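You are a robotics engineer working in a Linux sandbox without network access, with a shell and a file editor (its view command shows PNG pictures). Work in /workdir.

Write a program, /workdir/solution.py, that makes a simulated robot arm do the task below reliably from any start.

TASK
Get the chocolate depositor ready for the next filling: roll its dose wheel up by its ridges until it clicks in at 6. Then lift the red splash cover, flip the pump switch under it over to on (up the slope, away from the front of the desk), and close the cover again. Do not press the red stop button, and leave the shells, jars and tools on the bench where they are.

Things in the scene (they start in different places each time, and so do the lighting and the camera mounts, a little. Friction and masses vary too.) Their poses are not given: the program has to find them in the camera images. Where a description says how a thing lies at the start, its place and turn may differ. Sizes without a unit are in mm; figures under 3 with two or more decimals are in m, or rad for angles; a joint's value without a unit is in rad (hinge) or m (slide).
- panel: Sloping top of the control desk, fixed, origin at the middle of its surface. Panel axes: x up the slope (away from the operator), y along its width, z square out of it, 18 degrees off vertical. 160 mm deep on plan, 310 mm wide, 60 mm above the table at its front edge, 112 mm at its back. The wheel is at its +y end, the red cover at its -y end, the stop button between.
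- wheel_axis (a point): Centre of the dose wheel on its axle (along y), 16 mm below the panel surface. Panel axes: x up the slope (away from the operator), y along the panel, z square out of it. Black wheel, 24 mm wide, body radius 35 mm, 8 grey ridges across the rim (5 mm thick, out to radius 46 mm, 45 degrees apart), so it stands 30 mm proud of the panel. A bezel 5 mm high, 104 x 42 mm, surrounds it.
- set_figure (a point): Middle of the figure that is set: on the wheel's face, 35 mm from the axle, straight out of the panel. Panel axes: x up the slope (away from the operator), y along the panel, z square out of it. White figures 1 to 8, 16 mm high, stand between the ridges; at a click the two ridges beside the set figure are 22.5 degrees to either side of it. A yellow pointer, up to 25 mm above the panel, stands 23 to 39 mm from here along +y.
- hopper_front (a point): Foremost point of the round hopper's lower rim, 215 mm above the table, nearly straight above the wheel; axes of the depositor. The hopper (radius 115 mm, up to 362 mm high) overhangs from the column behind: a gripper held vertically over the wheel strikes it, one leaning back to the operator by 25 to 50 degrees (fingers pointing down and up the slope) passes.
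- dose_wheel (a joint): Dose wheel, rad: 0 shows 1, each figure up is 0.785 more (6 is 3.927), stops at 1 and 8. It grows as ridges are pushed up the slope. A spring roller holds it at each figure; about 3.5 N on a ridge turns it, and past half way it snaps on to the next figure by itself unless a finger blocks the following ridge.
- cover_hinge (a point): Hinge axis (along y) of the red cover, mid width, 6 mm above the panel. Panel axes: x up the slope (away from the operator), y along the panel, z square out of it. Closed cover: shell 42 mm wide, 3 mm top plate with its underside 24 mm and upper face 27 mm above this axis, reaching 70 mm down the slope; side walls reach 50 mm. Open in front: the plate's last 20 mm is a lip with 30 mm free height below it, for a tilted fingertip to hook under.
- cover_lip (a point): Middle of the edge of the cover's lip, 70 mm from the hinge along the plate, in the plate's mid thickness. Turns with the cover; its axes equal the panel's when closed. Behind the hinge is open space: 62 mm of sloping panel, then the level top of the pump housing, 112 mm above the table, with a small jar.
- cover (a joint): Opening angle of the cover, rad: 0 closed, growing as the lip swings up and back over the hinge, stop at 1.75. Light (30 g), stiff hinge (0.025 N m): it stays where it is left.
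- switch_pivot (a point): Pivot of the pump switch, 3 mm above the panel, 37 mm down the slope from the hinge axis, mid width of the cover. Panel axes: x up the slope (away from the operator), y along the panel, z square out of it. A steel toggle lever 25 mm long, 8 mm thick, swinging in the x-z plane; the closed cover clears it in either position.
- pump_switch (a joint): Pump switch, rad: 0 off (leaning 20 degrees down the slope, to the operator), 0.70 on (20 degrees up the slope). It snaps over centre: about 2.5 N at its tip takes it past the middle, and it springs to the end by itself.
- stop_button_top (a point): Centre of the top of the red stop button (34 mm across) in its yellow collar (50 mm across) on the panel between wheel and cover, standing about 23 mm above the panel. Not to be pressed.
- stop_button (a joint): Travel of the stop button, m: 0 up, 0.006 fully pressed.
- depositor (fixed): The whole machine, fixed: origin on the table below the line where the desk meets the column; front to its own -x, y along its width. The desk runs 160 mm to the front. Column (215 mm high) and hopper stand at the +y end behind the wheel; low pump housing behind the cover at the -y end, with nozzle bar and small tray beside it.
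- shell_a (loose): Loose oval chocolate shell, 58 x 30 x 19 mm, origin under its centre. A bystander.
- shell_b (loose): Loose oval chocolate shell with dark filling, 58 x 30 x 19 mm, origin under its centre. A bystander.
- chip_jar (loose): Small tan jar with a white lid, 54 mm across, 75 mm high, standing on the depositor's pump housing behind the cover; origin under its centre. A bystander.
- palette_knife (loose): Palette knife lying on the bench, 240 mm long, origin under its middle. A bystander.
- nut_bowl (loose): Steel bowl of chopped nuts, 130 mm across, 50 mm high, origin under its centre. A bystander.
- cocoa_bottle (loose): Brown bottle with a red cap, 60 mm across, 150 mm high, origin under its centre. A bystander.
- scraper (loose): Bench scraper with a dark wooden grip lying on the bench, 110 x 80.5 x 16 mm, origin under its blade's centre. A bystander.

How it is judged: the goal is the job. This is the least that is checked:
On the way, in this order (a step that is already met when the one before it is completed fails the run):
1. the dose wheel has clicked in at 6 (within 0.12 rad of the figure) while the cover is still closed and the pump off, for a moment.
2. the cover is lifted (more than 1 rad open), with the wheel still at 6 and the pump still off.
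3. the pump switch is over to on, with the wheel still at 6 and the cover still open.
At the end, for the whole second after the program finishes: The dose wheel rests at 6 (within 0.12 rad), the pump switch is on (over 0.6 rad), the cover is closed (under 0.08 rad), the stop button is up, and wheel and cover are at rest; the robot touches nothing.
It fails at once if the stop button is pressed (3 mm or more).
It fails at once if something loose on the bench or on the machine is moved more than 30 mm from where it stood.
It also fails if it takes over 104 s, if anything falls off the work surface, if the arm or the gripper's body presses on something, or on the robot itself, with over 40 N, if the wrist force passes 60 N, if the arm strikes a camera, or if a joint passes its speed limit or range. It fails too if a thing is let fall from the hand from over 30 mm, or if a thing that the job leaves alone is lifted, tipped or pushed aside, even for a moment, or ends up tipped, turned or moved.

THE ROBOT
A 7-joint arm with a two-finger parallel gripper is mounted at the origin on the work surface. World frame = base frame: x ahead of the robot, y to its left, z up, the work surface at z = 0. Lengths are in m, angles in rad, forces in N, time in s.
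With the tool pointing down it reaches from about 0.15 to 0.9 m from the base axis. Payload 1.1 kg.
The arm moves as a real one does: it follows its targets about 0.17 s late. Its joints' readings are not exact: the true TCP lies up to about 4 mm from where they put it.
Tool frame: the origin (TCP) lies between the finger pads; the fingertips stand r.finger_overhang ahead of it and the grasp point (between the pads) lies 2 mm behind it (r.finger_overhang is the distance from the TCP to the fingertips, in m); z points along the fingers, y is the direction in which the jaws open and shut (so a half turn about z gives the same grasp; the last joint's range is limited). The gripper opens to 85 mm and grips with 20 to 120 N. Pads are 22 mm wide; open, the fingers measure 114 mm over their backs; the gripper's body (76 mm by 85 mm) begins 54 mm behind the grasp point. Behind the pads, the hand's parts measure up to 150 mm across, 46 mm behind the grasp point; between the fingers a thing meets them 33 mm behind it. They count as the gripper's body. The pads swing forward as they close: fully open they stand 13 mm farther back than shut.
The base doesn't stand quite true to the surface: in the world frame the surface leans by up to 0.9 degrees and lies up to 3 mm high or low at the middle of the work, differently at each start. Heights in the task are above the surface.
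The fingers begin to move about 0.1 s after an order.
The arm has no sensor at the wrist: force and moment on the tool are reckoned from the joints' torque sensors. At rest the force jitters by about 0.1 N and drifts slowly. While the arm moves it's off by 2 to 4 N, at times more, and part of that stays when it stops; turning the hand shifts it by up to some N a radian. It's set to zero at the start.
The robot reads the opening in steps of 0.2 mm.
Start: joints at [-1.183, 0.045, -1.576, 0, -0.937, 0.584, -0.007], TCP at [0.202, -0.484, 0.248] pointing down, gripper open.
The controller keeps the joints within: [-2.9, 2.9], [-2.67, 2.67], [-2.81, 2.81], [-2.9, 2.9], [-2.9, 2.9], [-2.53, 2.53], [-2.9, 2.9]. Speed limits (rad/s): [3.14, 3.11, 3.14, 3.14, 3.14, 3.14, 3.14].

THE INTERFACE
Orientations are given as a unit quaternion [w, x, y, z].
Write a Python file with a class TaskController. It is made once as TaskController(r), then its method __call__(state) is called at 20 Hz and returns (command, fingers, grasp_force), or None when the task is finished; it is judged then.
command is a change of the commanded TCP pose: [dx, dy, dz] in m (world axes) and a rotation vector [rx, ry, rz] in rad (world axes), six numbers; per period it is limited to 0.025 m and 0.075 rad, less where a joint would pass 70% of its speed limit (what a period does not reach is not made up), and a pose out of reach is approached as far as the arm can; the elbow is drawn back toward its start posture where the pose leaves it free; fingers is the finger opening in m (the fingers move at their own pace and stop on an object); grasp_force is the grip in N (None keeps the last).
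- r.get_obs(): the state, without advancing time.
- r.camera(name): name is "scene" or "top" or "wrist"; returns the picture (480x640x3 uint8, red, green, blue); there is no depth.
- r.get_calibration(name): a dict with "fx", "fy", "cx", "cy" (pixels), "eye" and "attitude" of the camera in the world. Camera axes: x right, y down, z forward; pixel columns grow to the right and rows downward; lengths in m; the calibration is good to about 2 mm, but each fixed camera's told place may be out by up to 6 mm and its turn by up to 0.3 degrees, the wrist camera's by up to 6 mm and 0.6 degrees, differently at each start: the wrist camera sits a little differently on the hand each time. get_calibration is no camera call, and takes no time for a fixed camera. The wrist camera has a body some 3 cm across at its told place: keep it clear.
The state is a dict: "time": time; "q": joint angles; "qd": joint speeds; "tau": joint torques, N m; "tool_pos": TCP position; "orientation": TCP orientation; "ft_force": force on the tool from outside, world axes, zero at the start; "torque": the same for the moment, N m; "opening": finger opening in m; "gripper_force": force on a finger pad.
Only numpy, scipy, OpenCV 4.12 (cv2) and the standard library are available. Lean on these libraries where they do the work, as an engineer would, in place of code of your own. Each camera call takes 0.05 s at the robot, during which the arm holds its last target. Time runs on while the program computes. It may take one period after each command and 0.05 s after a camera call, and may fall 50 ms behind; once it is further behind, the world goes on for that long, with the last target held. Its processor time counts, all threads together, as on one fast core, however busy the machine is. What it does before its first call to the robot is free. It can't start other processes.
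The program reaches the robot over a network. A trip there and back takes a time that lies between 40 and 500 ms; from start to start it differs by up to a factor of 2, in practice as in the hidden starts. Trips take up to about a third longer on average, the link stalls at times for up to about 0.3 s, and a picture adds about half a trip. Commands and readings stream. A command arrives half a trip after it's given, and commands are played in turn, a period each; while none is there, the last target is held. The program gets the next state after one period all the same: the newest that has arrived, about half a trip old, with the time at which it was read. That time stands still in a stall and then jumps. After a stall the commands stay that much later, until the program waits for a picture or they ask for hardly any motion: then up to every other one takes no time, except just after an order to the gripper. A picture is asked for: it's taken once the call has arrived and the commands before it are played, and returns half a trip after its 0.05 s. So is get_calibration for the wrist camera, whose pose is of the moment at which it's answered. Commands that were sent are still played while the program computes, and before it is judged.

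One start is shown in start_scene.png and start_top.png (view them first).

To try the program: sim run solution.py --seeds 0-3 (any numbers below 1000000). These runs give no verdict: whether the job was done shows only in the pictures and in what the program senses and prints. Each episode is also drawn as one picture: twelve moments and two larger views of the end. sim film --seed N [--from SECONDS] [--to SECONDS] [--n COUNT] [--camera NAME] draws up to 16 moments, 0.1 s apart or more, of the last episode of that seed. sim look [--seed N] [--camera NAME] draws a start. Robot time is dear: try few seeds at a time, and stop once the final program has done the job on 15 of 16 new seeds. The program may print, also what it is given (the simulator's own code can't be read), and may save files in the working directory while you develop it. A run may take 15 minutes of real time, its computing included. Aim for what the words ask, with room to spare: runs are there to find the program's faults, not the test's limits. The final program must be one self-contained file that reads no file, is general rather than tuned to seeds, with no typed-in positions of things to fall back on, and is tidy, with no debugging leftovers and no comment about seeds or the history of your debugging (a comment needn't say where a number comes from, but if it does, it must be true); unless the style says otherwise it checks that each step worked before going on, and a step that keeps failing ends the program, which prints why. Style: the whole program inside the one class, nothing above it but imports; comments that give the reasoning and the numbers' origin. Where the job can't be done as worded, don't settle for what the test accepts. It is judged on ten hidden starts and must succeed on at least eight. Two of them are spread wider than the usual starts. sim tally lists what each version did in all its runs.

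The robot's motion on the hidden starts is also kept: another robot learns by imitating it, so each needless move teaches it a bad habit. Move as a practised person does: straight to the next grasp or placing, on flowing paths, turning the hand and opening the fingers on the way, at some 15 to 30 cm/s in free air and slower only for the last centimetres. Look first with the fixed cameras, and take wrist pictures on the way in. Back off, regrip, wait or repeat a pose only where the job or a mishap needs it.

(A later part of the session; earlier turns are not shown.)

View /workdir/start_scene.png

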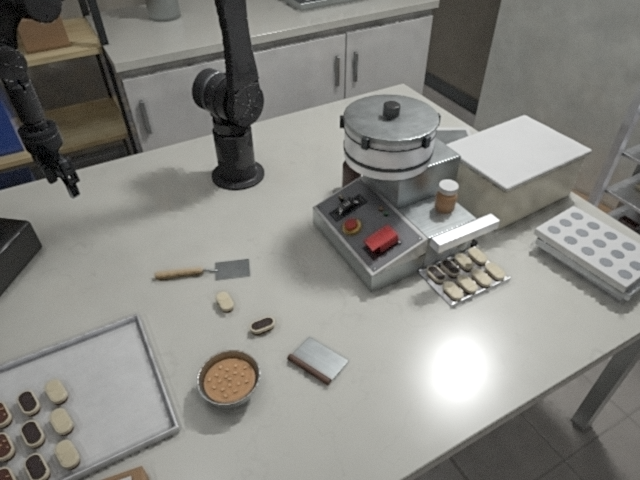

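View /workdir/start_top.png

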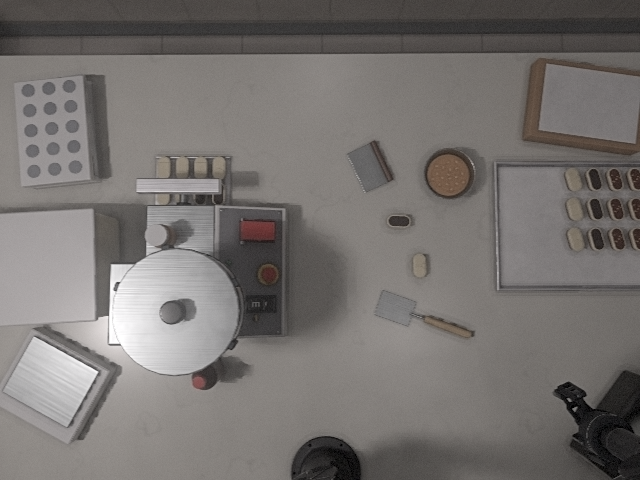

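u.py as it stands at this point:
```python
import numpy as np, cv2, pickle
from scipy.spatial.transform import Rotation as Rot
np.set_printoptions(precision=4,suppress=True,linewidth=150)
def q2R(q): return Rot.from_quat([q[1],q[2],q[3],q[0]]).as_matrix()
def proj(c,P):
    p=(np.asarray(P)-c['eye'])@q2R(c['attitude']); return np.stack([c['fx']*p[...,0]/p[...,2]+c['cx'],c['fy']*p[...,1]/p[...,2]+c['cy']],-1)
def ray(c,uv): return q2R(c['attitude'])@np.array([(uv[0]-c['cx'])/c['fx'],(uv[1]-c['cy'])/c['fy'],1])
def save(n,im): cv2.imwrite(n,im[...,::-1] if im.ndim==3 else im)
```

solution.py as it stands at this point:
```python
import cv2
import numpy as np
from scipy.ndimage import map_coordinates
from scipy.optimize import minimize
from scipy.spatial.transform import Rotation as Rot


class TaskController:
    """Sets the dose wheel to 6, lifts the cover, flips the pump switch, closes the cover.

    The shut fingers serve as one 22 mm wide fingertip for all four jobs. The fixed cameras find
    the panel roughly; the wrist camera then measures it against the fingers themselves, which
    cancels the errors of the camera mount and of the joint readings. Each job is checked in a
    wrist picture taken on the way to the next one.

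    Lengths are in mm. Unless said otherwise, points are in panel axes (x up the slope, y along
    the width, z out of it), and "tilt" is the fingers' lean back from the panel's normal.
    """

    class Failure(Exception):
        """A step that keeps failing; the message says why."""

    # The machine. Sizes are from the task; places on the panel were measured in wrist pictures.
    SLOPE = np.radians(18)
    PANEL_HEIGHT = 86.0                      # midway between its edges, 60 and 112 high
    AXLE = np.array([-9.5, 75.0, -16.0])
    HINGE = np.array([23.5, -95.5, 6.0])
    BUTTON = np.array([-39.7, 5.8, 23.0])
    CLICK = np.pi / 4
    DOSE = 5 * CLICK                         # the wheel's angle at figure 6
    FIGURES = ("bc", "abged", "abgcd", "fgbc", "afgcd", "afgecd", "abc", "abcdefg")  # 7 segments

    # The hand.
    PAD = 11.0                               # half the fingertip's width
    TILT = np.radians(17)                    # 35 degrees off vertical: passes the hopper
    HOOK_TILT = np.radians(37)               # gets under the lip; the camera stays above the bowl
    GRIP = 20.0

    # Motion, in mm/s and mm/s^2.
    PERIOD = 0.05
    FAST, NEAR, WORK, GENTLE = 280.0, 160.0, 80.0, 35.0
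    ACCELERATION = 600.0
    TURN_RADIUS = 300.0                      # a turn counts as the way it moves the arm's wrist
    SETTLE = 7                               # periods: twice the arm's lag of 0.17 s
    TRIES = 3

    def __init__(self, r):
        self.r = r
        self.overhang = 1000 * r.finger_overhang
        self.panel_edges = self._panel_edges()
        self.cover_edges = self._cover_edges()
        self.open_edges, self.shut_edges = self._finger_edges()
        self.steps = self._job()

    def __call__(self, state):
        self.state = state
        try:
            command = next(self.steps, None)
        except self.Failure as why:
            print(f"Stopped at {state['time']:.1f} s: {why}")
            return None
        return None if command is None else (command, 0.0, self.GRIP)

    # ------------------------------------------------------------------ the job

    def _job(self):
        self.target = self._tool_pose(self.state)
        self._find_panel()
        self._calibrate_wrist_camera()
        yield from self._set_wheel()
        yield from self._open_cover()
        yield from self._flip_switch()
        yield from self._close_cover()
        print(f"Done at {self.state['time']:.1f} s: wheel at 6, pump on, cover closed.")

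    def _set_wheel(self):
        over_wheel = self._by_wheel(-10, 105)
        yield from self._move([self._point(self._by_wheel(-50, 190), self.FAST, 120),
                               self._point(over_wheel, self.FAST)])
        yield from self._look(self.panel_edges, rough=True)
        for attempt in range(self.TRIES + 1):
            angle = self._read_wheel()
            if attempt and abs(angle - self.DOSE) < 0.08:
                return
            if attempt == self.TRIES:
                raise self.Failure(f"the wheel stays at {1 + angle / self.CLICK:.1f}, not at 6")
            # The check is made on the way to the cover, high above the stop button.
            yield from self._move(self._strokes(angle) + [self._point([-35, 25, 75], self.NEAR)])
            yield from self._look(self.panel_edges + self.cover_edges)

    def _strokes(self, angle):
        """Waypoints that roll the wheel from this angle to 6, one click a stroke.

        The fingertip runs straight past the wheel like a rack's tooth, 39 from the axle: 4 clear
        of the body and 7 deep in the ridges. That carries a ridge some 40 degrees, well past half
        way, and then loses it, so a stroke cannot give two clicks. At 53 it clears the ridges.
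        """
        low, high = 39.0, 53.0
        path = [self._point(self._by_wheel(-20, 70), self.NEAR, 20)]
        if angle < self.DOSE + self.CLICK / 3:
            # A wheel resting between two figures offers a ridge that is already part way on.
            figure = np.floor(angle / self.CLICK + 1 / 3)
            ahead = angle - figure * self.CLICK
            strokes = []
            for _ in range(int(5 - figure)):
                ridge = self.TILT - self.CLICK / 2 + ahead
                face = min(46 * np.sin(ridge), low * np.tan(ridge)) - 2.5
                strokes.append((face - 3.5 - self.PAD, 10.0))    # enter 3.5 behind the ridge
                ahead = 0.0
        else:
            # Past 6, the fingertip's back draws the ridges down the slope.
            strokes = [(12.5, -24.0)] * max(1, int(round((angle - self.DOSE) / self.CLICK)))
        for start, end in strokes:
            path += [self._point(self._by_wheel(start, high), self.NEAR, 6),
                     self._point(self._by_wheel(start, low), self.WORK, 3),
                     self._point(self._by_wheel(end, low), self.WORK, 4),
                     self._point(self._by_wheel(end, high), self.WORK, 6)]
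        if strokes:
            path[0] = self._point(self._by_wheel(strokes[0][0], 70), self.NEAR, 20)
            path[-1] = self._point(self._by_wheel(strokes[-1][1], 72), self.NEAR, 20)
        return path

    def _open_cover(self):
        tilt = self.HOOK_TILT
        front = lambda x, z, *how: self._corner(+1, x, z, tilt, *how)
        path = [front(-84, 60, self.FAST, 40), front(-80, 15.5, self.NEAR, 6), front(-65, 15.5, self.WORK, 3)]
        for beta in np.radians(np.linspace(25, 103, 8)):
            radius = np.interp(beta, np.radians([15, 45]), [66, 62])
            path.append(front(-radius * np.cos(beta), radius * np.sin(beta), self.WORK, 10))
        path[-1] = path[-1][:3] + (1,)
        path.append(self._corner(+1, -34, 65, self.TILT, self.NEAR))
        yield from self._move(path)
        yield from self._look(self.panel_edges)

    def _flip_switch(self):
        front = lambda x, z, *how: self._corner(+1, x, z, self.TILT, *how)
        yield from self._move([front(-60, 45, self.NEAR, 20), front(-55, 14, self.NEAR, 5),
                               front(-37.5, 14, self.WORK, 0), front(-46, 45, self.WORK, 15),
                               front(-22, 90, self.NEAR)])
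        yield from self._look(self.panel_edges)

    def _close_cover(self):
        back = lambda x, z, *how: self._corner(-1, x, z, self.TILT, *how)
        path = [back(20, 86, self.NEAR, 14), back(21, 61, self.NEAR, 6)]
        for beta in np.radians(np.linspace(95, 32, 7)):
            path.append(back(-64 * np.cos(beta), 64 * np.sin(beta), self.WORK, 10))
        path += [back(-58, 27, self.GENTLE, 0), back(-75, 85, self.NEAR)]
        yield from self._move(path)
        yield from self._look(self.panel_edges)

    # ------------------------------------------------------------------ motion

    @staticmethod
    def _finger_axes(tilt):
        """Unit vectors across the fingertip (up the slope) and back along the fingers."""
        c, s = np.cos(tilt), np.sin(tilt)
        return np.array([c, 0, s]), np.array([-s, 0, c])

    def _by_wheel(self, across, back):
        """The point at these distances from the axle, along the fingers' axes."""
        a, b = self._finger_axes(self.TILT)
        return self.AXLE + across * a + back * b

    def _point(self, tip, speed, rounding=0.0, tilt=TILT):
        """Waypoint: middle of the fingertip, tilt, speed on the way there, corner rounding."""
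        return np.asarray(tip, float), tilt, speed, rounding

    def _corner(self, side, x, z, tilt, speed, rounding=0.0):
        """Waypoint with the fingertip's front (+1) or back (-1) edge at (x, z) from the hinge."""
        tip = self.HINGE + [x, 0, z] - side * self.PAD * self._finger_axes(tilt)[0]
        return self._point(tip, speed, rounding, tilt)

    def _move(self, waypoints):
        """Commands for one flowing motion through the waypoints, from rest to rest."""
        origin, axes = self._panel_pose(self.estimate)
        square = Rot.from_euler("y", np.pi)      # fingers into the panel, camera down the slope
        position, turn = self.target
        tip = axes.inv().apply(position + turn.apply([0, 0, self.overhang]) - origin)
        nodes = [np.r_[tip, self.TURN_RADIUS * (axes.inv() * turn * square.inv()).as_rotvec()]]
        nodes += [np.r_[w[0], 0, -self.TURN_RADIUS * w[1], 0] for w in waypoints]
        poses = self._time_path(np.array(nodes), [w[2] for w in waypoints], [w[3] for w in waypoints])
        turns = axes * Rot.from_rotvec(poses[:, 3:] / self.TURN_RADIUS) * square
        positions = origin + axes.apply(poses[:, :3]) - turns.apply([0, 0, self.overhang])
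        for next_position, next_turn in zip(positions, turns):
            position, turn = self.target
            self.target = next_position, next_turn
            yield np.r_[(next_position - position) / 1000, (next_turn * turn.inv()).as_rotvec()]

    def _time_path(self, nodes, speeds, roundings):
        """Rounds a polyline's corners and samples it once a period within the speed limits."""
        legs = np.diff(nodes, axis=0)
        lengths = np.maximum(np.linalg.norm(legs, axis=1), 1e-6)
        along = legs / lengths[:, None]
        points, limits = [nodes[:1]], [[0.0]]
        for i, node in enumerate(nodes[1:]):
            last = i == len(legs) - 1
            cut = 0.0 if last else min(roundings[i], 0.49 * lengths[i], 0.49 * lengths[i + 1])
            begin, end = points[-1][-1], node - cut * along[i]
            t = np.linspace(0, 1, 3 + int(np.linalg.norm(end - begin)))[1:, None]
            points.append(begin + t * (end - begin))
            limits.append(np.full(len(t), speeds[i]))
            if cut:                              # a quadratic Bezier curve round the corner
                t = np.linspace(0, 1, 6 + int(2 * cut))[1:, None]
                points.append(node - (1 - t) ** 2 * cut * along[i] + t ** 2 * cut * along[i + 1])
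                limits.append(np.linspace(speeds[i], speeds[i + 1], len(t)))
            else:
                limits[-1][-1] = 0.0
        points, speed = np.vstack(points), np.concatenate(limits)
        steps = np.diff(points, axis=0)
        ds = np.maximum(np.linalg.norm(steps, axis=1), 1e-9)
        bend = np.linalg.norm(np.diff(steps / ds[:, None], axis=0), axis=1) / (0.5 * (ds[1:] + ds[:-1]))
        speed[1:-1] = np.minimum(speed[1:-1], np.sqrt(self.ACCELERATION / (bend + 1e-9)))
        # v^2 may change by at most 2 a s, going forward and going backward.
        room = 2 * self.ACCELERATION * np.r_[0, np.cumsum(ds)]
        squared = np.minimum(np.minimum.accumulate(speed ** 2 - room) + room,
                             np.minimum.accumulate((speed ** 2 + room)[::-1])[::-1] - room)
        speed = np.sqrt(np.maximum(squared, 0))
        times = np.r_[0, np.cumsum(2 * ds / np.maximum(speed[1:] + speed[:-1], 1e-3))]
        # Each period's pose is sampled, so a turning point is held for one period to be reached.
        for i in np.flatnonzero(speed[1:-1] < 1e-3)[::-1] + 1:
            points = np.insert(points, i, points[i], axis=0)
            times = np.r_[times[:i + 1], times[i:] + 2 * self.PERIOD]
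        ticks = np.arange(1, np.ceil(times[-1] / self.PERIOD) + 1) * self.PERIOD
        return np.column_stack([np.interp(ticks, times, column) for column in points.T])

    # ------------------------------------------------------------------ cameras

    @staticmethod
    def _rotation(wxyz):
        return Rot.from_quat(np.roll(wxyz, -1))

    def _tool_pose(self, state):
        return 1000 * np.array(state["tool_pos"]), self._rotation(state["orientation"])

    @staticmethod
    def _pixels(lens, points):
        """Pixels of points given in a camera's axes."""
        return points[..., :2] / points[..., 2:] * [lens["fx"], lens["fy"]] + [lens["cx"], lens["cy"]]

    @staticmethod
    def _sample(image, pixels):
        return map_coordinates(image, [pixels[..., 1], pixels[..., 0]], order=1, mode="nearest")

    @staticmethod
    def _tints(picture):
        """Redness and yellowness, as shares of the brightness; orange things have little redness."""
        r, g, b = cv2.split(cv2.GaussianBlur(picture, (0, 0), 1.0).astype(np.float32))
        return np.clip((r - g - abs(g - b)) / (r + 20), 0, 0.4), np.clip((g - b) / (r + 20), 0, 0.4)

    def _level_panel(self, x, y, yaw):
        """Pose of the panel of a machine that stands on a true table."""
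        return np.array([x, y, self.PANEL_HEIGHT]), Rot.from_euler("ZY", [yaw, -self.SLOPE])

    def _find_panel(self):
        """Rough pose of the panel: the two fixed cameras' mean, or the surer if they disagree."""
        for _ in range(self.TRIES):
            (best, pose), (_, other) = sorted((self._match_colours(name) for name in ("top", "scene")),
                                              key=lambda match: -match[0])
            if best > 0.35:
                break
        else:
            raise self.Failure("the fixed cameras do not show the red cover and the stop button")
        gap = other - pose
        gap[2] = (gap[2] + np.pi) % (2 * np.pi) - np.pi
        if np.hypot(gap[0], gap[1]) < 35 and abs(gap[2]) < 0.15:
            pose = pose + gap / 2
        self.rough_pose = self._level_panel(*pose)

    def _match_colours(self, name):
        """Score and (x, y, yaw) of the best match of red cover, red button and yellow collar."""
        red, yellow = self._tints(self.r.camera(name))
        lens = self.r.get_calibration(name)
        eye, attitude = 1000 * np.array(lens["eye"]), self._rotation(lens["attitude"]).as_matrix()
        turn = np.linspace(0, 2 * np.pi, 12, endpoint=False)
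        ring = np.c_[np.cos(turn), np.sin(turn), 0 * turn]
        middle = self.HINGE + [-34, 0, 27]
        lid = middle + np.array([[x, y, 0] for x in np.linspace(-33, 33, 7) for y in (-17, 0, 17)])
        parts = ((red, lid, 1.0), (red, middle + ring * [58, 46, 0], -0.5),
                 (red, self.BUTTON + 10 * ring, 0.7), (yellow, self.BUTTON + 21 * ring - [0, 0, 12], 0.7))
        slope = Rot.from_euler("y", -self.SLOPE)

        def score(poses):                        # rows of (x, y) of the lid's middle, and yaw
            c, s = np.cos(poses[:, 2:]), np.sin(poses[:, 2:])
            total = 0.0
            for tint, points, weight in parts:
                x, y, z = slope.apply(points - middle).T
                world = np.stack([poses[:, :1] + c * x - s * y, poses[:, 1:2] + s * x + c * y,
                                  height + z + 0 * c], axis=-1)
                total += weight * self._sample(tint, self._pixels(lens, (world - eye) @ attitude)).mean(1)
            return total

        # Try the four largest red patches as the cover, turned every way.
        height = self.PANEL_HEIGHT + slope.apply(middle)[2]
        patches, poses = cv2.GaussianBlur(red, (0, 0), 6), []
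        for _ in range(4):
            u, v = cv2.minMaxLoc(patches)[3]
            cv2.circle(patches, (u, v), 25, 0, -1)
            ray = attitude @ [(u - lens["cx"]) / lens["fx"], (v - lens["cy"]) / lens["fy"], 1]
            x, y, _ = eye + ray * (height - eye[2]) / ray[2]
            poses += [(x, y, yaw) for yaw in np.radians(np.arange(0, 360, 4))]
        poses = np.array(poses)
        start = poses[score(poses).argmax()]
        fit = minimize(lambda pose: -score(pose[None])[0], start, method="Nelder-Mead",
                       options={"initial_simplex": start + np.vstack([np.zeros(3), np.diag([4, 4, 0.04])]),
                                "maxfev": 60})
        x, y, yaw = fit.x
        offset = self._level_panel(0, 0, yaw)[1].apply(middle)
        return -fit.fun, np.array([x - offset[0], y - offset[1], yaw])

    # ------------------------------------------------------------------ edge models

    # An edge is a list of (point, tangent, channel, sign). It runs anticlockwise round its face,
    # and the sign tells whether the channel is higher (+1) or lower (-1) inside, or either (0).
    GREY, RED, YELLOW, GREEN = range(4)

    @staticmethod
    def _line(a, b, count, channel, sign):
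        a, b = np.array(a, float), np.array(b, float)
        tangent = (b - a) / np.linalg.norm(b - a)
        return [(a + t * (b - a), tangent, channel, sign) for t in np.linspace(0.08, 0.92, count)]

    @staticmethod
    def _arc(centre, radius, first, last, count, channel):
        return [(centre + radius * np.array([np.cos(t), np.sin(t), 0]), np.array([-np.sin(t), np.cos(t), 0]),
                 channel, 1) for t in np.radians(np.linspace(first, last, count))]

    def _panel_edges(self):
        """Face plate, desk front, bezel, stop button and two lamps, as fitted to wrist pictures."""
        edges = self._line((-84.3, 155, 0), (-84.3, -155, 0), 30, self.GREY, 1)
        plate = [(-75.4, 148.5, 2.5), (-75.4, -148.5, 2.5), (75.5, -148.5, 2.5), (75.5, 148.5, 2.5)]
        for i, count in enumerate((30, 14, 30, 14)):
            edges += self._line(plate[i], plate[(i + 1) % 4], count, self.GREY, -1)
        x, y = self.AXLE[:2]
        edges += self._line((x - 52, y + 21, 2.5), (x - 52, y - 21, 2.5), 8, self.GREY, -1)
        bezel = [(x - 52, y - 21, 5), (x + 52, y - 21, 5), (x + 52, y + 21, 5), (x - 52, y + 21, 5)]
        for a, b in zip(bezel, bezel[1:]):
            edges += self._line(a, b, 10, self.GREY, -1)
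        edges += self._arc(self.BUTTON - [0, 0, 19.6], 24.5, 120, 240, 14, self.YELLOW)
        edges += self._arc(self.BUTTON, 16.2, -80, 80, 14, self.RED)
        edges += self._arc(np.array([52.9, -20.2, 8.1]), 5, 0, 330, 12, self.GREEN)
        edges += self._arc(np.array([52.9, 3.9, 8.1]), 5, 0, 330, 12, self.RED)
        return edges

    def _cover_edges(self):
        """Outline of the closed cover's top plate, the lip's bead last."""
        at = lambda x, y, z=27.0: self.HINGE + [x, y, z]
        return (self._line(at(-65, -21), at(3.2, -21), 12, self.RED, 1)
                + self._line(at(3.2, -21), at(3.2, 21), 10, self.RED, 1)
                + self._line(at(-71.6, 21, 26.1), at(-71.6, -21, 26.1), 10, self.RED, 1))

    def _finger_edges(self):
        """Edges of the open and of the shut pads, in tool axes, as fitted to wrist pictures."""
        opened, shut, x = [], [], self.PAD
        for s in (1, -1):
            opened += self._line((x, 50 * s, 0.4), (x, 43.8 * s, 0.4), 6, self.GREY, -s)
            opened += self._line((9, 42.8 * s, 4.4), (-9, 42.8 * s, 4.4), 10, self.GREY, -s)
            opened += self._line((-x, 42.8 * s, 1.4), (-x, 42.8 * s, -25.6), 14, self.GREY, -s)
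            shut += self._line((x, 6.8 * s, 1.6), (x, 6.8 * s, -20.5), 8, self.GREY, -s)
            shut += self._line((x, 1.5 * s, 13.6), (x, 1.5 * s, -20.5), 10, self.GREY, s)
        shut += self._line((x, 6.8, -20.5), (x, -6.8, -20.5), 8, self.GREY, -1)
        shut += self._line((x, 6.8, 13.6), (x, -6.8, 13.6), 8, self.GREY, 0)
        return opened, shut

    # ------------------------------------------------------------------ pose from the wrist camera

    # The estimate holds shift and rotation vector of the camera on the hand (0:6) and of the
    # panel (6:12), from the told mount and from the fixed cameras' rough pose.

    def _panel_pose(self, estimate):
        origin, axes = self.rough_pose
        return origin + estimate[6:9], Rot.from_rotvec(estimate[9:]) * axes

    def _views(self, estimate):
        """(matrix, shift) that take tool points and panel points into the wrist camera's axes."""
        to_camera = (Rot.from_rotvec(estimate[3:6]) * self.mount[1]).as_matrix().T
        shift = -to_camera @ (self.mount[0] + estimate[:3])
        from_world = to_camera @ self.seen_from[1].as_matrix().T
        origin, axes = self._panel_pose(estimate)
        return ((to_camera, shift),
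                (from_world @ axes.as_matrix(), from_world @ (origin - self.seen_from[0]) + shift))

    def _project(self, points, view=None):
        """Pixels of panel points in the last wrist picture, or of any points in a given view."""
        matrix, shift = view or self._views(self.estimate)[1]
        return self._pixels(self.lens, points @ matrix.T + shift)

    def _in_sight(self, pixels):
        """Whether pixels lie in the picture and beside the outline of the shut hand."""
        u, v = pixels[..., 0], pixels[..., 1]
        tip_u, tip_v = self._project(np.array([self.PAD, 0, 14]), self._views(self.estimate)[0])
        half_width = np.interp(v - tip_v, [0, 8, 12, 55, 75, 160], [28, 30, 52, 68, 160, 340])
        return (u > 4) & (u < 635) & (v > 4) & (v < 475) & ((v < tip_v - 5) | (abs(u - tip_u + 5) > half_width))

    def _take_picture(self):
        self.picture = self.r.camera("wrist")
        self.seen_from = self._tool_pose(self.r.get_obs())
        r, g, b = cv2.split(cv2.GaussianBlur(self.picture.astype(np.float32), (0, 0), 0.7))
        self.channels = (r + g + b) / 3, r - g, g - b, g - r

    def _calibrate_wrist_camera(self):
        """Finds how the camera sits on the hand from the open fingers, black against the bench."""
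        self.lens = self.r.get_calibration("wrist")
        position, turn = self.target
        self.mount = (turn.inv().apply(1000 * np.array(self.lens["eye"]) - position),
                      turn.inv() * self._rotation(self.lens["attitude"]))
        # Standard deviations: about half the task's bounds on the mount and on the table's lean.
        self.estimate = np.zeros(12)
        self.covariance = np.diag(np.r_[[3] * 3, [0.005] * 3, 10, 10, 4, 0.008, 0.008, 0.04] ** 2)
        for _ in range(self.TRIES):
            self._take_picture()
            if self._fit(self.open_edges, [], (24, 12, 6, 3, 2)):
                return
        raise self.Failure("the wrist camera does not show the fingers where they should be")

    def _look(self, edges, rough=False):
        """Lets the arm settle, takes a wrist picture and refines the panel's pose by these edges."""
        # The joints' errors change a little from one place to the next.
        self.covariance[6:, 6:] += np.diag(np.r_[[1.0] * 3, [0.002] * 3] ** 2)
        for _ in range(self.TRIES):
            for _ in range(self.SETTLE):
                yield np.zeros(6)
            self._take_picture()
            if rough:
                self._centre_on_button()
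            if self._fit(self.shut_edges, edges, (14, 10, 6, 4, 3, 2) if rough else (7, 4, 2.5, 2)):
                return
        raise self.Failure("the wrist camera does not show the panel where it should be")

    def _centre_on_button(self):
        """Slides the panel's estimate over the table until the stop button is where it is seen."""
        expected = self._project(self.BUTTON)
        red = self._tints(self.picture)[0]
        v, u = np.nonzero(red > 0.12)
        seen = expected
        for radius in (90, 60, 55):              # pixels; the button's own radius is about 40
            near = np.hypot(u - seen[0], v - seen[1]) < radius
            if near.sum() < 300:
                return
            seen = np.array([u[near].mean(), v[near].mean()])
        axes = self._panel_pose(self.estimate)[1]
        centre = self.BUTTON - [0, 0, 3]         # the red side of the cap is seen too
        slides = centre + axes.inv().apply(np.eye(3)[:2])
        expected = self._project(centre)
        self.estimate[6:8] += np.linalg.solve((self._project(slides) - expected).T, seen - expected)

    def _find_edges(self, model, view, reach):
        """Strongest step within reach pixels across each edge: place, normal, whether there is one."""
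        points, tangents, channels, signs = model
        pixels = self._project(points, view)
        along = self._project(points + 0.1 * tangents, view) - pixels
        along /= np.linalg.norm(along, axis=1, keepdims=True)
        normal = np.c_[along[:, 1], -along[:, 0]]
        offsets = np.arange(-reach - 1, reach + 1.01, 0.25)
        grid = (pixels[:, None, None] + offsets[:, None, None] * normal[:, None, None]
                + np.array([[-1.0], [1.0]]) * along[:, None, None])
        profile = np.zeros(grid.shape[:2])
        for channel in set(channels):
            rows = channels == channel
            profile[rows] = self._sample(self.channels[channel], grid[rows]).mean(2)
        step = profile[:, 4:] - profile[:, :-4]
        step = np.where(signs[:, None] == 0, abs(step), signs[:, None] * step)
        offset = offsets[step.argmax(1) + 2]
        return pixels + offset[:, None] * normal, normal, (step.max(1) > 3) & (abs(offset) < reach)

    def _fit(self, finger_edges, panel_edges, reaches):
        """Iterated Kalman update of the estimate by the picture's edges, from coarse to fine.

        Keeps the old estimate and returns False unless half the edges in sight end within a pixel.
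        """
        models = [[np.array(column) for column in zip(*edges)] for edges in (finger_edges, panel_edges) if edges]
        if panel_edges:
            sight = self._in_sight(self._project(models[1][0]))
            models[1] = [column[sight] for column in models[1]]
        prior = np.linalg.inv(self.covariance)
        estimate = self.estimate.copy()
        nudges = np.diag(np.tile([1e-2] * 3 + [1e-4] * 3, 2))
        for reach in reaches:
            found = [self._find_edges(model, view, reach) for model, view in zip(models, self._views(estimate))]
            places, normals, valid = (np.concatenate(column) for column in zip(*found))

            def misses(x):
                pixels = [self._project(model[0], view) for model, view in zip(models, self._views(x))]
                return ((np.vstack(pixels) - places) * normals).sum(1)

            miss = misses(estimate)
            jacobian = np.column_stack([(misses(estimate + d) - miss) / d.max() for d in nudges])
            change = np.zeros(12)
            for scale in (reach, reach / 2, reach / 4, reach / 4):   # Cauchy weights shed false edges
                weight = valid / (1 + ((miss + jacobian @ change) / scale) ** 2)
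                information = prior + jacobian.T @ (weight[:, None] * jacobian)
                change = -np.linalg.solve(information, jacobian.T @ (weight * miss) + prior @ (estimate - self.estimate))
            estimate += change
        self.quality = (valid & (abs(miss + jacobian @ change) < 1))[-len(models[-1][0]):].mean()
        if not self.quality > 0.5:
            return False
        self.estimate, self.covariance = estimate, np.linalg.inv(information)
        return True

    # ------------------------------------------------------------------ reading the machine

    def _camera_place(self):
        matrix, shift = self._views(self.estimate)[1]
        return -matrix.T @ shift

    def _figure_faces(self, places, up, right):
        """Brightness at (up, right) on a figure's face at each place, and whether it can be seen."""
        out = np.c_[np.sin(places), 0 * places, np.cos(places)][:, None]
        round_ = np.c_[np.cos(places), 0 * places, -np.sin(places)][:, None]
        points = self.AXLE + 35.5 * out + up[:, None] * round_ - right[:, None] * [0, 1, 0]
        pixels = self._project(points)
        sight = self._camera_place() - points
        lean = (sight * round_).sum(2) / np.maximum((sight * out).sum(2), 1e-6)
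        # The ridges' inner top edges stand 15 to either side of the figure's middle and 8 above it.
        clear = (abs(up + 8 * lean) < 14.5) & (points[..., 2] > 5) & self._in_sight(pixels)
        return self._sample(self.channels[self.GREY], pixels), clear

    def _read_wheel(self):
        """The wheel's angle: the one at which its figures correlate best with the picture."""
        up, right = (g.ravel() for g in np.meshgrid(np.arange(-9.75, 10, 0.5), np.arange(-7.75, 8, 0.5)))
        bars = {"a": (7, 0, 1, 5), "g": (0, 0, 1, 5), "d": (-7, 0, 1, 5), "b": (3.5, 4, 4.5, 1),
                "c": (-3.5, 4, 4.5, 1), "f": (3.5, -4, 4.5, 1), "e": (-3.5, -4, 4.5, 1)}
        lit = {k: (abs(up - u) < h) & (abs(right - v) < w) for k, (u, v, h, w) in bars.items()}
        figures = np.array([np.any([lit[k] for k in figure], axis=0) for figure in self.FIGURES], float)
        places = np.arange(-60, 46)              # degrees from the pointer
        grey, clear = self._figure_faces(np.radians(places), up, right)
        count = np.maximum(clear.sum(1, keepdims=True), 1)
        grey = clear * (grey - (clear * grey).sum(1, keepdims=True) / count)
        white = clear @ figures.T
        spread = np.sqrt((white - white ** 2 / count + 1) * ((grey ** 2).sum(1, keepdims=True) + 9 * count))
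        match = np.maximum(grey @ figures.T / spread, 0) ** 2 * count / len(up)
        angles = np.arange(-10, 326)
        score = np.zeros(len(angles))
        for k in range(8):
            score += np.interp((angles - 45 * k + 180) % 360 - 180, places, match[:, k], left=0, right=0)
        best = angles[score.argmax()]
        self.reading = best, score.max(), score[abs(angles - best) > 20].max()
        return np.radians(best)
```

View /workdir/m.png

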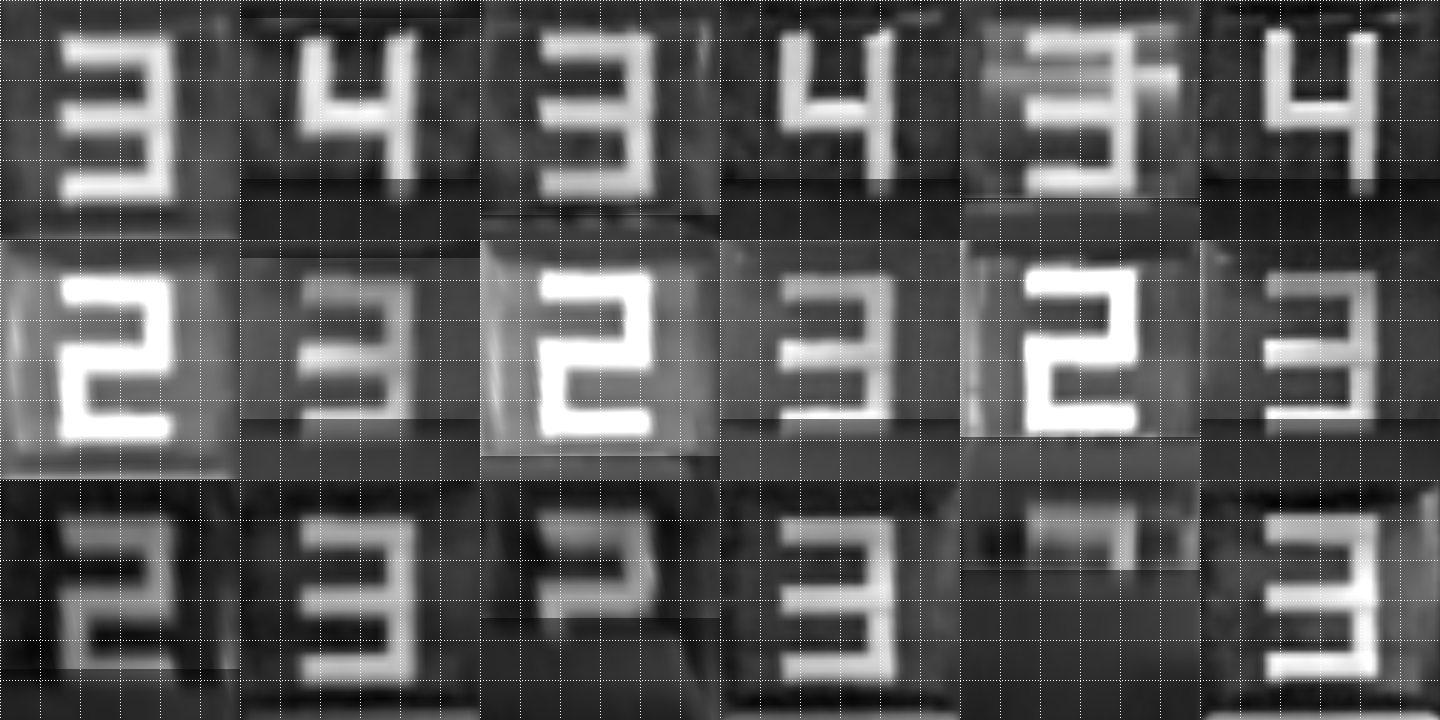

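```bash
cd /workdir; python3 - <<'E'
s=open('solution.py').read()
a=s.index('        bars = {"a"');b=s.index('        figures = np.array')
s=s[:a]+'''        bars = {"a": (7, 0), "g": (0, 0), "d": (-7, 0), "b": (3.5, 4.3), "c": (-3.5, 4.3),
                "f": (3.5, -4.3), "e": (-3.5, -4.3)}     # middles of the bars, which are 2.4 wide
        lit = {k: (abs(up - u) < (4.7 if v else 1.2)) & (abs(right - v) < (1.2 if v else 5.5))
               for k, (u, v) in bars.items()}
'''+s[b:]
s=s.replace("35.5 * out","36.3 * out").replace("[-9.5, 75.0, -16.0]","[-9.5, 75.3, -16.0]")
open('solution.py','w').write(s)
E
cat > hooks.py <<'E'

import pickle, os
_Base=TaskController
class _R:
    def __init__(s,r,D): s.r=r;s.D=D;s.finger_overhang=r.finger_overhang
    def get_obs(s): return s.r.get_obs()
    def get_calibration(s,n):
        c=s.r.get_calibration(n);s.D['cal'][n]=c;return c
    def camera(s,n):
        im=s.r.camera(n)
        if n!='wrist': s.D['fixed'][n]=im
        return im
class TaskController(_Base):
    def __init__(s,r):
        s.D=dict(cal={},fixed={},pics=[],log=[]);super().__init__(_R(r,s.D))
    def _fit(s,*a):
        e0,c0=s.estimate.copy(),s.covariance.copy()
        ok=super()._fit(*a)
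        s.D['pics'].append(dict(im=s.picture,seen=s.seen_from,est=s.estimate.copy(),e0=e0,c0=c0,cov=s.covariance.copy(),t=s.state['time']))
        print('fit t=%.1f q=%.2f'%(s.state['time'],s.quality),'d',(s.estimate-e0)[6:9].round(1),'track',(s.seen_from[0]-s.target[0]).round(1))
        return ok
    def _read_wheel(s):
        a=super()._read_wheel();print('wheel',np.round(s.reading,2));return a
    def __call__(s,st):
        if not s.D['log']: s.D['st']=st
        try: c=super().__call__(st)
        except Exception:
            import traceback;print(traceback.format_exc());c=None
        s.D['log'].append((st,s.target,s.estimate.copy() if hasattr(s,'estimate') else None))
        if c is None:
            s.D.update(rough=s.rough_pose,mount=s.mount);n='d/r%d_%d.pkl'%tuple(abs(s.rough_pose[0][:2]*10));pickle.dump(s.D,open(n,'wb'));print(n,'yaw',s.rough_pose[1].as_euler('ZYX',degrees=True)[0].round())
        return c
E
cat > go.sh <<'E'
cat solution.py hooks.py > dev.py; sim run dev.py --seeds $1
E
cat > show.py <<'E'
from u import *
import sys,solution
def load(f):
    D=pickle.load(open(f,'rb'));c=solution.TaskController(type('r',(),dict(finger_overhang=.017)));c.rough_pose=D['rough'];c.mount=D['mount'];c.lens=D['cal']['wrist'];return D,c
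def setpic(c,p):
    c.r=type('r',(),dict(camera=lambda n:p['im'],get_obs=lambda:dict(tool_pos=p['seen'][0]/1e3,orientation=np.roll(p['seen'][1].as_quat(),1))));c._take_picture();c.estimate=p['est'].copy();c.covariance=p['cov'].copy()
def tips(D,c):
    out=[]
    for st,tg,e in D['log']:
        o,a=c._panel_pose(e);f=lambda p,R:a.inv().apply(p+R.apply([0,0,17])-o)
        out.append(np.r_[st['time'],f(*c._tool_pose(st)),f(*tg),a.inv().apply(st['ft_force'])])
    return np.array(out)
if __name__=='__main__':
    D,c=load(sys.argv[1]);T=tips(D,c)
    v=[p['im'] for p in D['pics'][1:]];v+=[v[0]*0]*(-len(v)%3)
    save('m.png',np.vstack([np.hstack(v[i:i+3]) for i in range(0,len(v),3)]))
    im=np.full((1300,1500,3),255,np.uint8)
    for k,(sel,x0,s) in enumerate(((T[:,2]>60,-60,9),(T[:,2]<-80,-90,5.5))):
        ox=k*650;P=lambda x,z:np.c_[ox+(x-x0)*s,800-z*s-100].astype(np.int32)
        for g in range(-100,100,10):
            cv2.polylines(im[:800,:ox+650+200*k],[P(np.array([x0,99]),np.array([g,g]))],0,(220,220,220)); 
            if g>=x0: cv2.polylines(im[:800,:ox+650+200*k],[P(np.array([g,g]),np.array([0,130]))],0,(220,220,220))
        cv2.polylines(im,[P(T[sel,4],T[sel,6])],0,(0,0,255));cv2.polylines(im,[P(T[sel,1],T[sel,3])],0,(255,0,0))
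    for j,col in enumerate(((255,0,0),(0,160,0),(0,0,255))): cv2.polylines(im,[np.c_[T[:,0]*60,1050-T[:,7+j]*12].astype(np.int32)],0,col)
    for g in range(-20,21,5): cv2.line(im,(0,1050-g*12),(1500,1050-g*12),(220,220,220))
    for t in range(25): cv2.putText(im,str(t),(t*60,1295),0,.5,(0,0,0))
    save('m2.png',im)
E
sh go.sh 1
```

```text
seed 1: ran (24.11 s)
  peaks (forces smoothed over 0.04 s; joint_speed as a share of its limit): {'wrist_N': 17.96, 'joint_speed': 0.21}
  printed:
    fit t=0.0 q=1.00 d [0. 0. 0.] track [ 0.1 -0.3  0.4]
    fit t=4.8 q=0.80 d [ 3.8  3.3 -2.5] track [ 0.2 -0.7  0.9]
    wheel [46.    1.24  0.75]
    fit t=11.1 q=0.82 d [ 0.2 -0.1  0.4] track [-0.1 -0.1  0.8]
    wheel [226.     1.42   1.07]
    fit t=15.7 q=0.78 d [-0.4  0.8  0.2] track [ 0.2 -0.5  0.5]
    fit t=18.5 q=0.83 d [0.1 0.3 0.3] track [-0.1 -0.3  0.2]
    fit t=22.2 q=0.81 d [-0.  -0.4 -0.1] track [ 0.  -0.   0.2]
    Done at 22.2 s: wheel at 6, pump on, cover closed.
    d/r6071_881.pkl yaw 71.0
seed 1 drawn, picture: /workdir/pics/film_6_1.png
1 run
```

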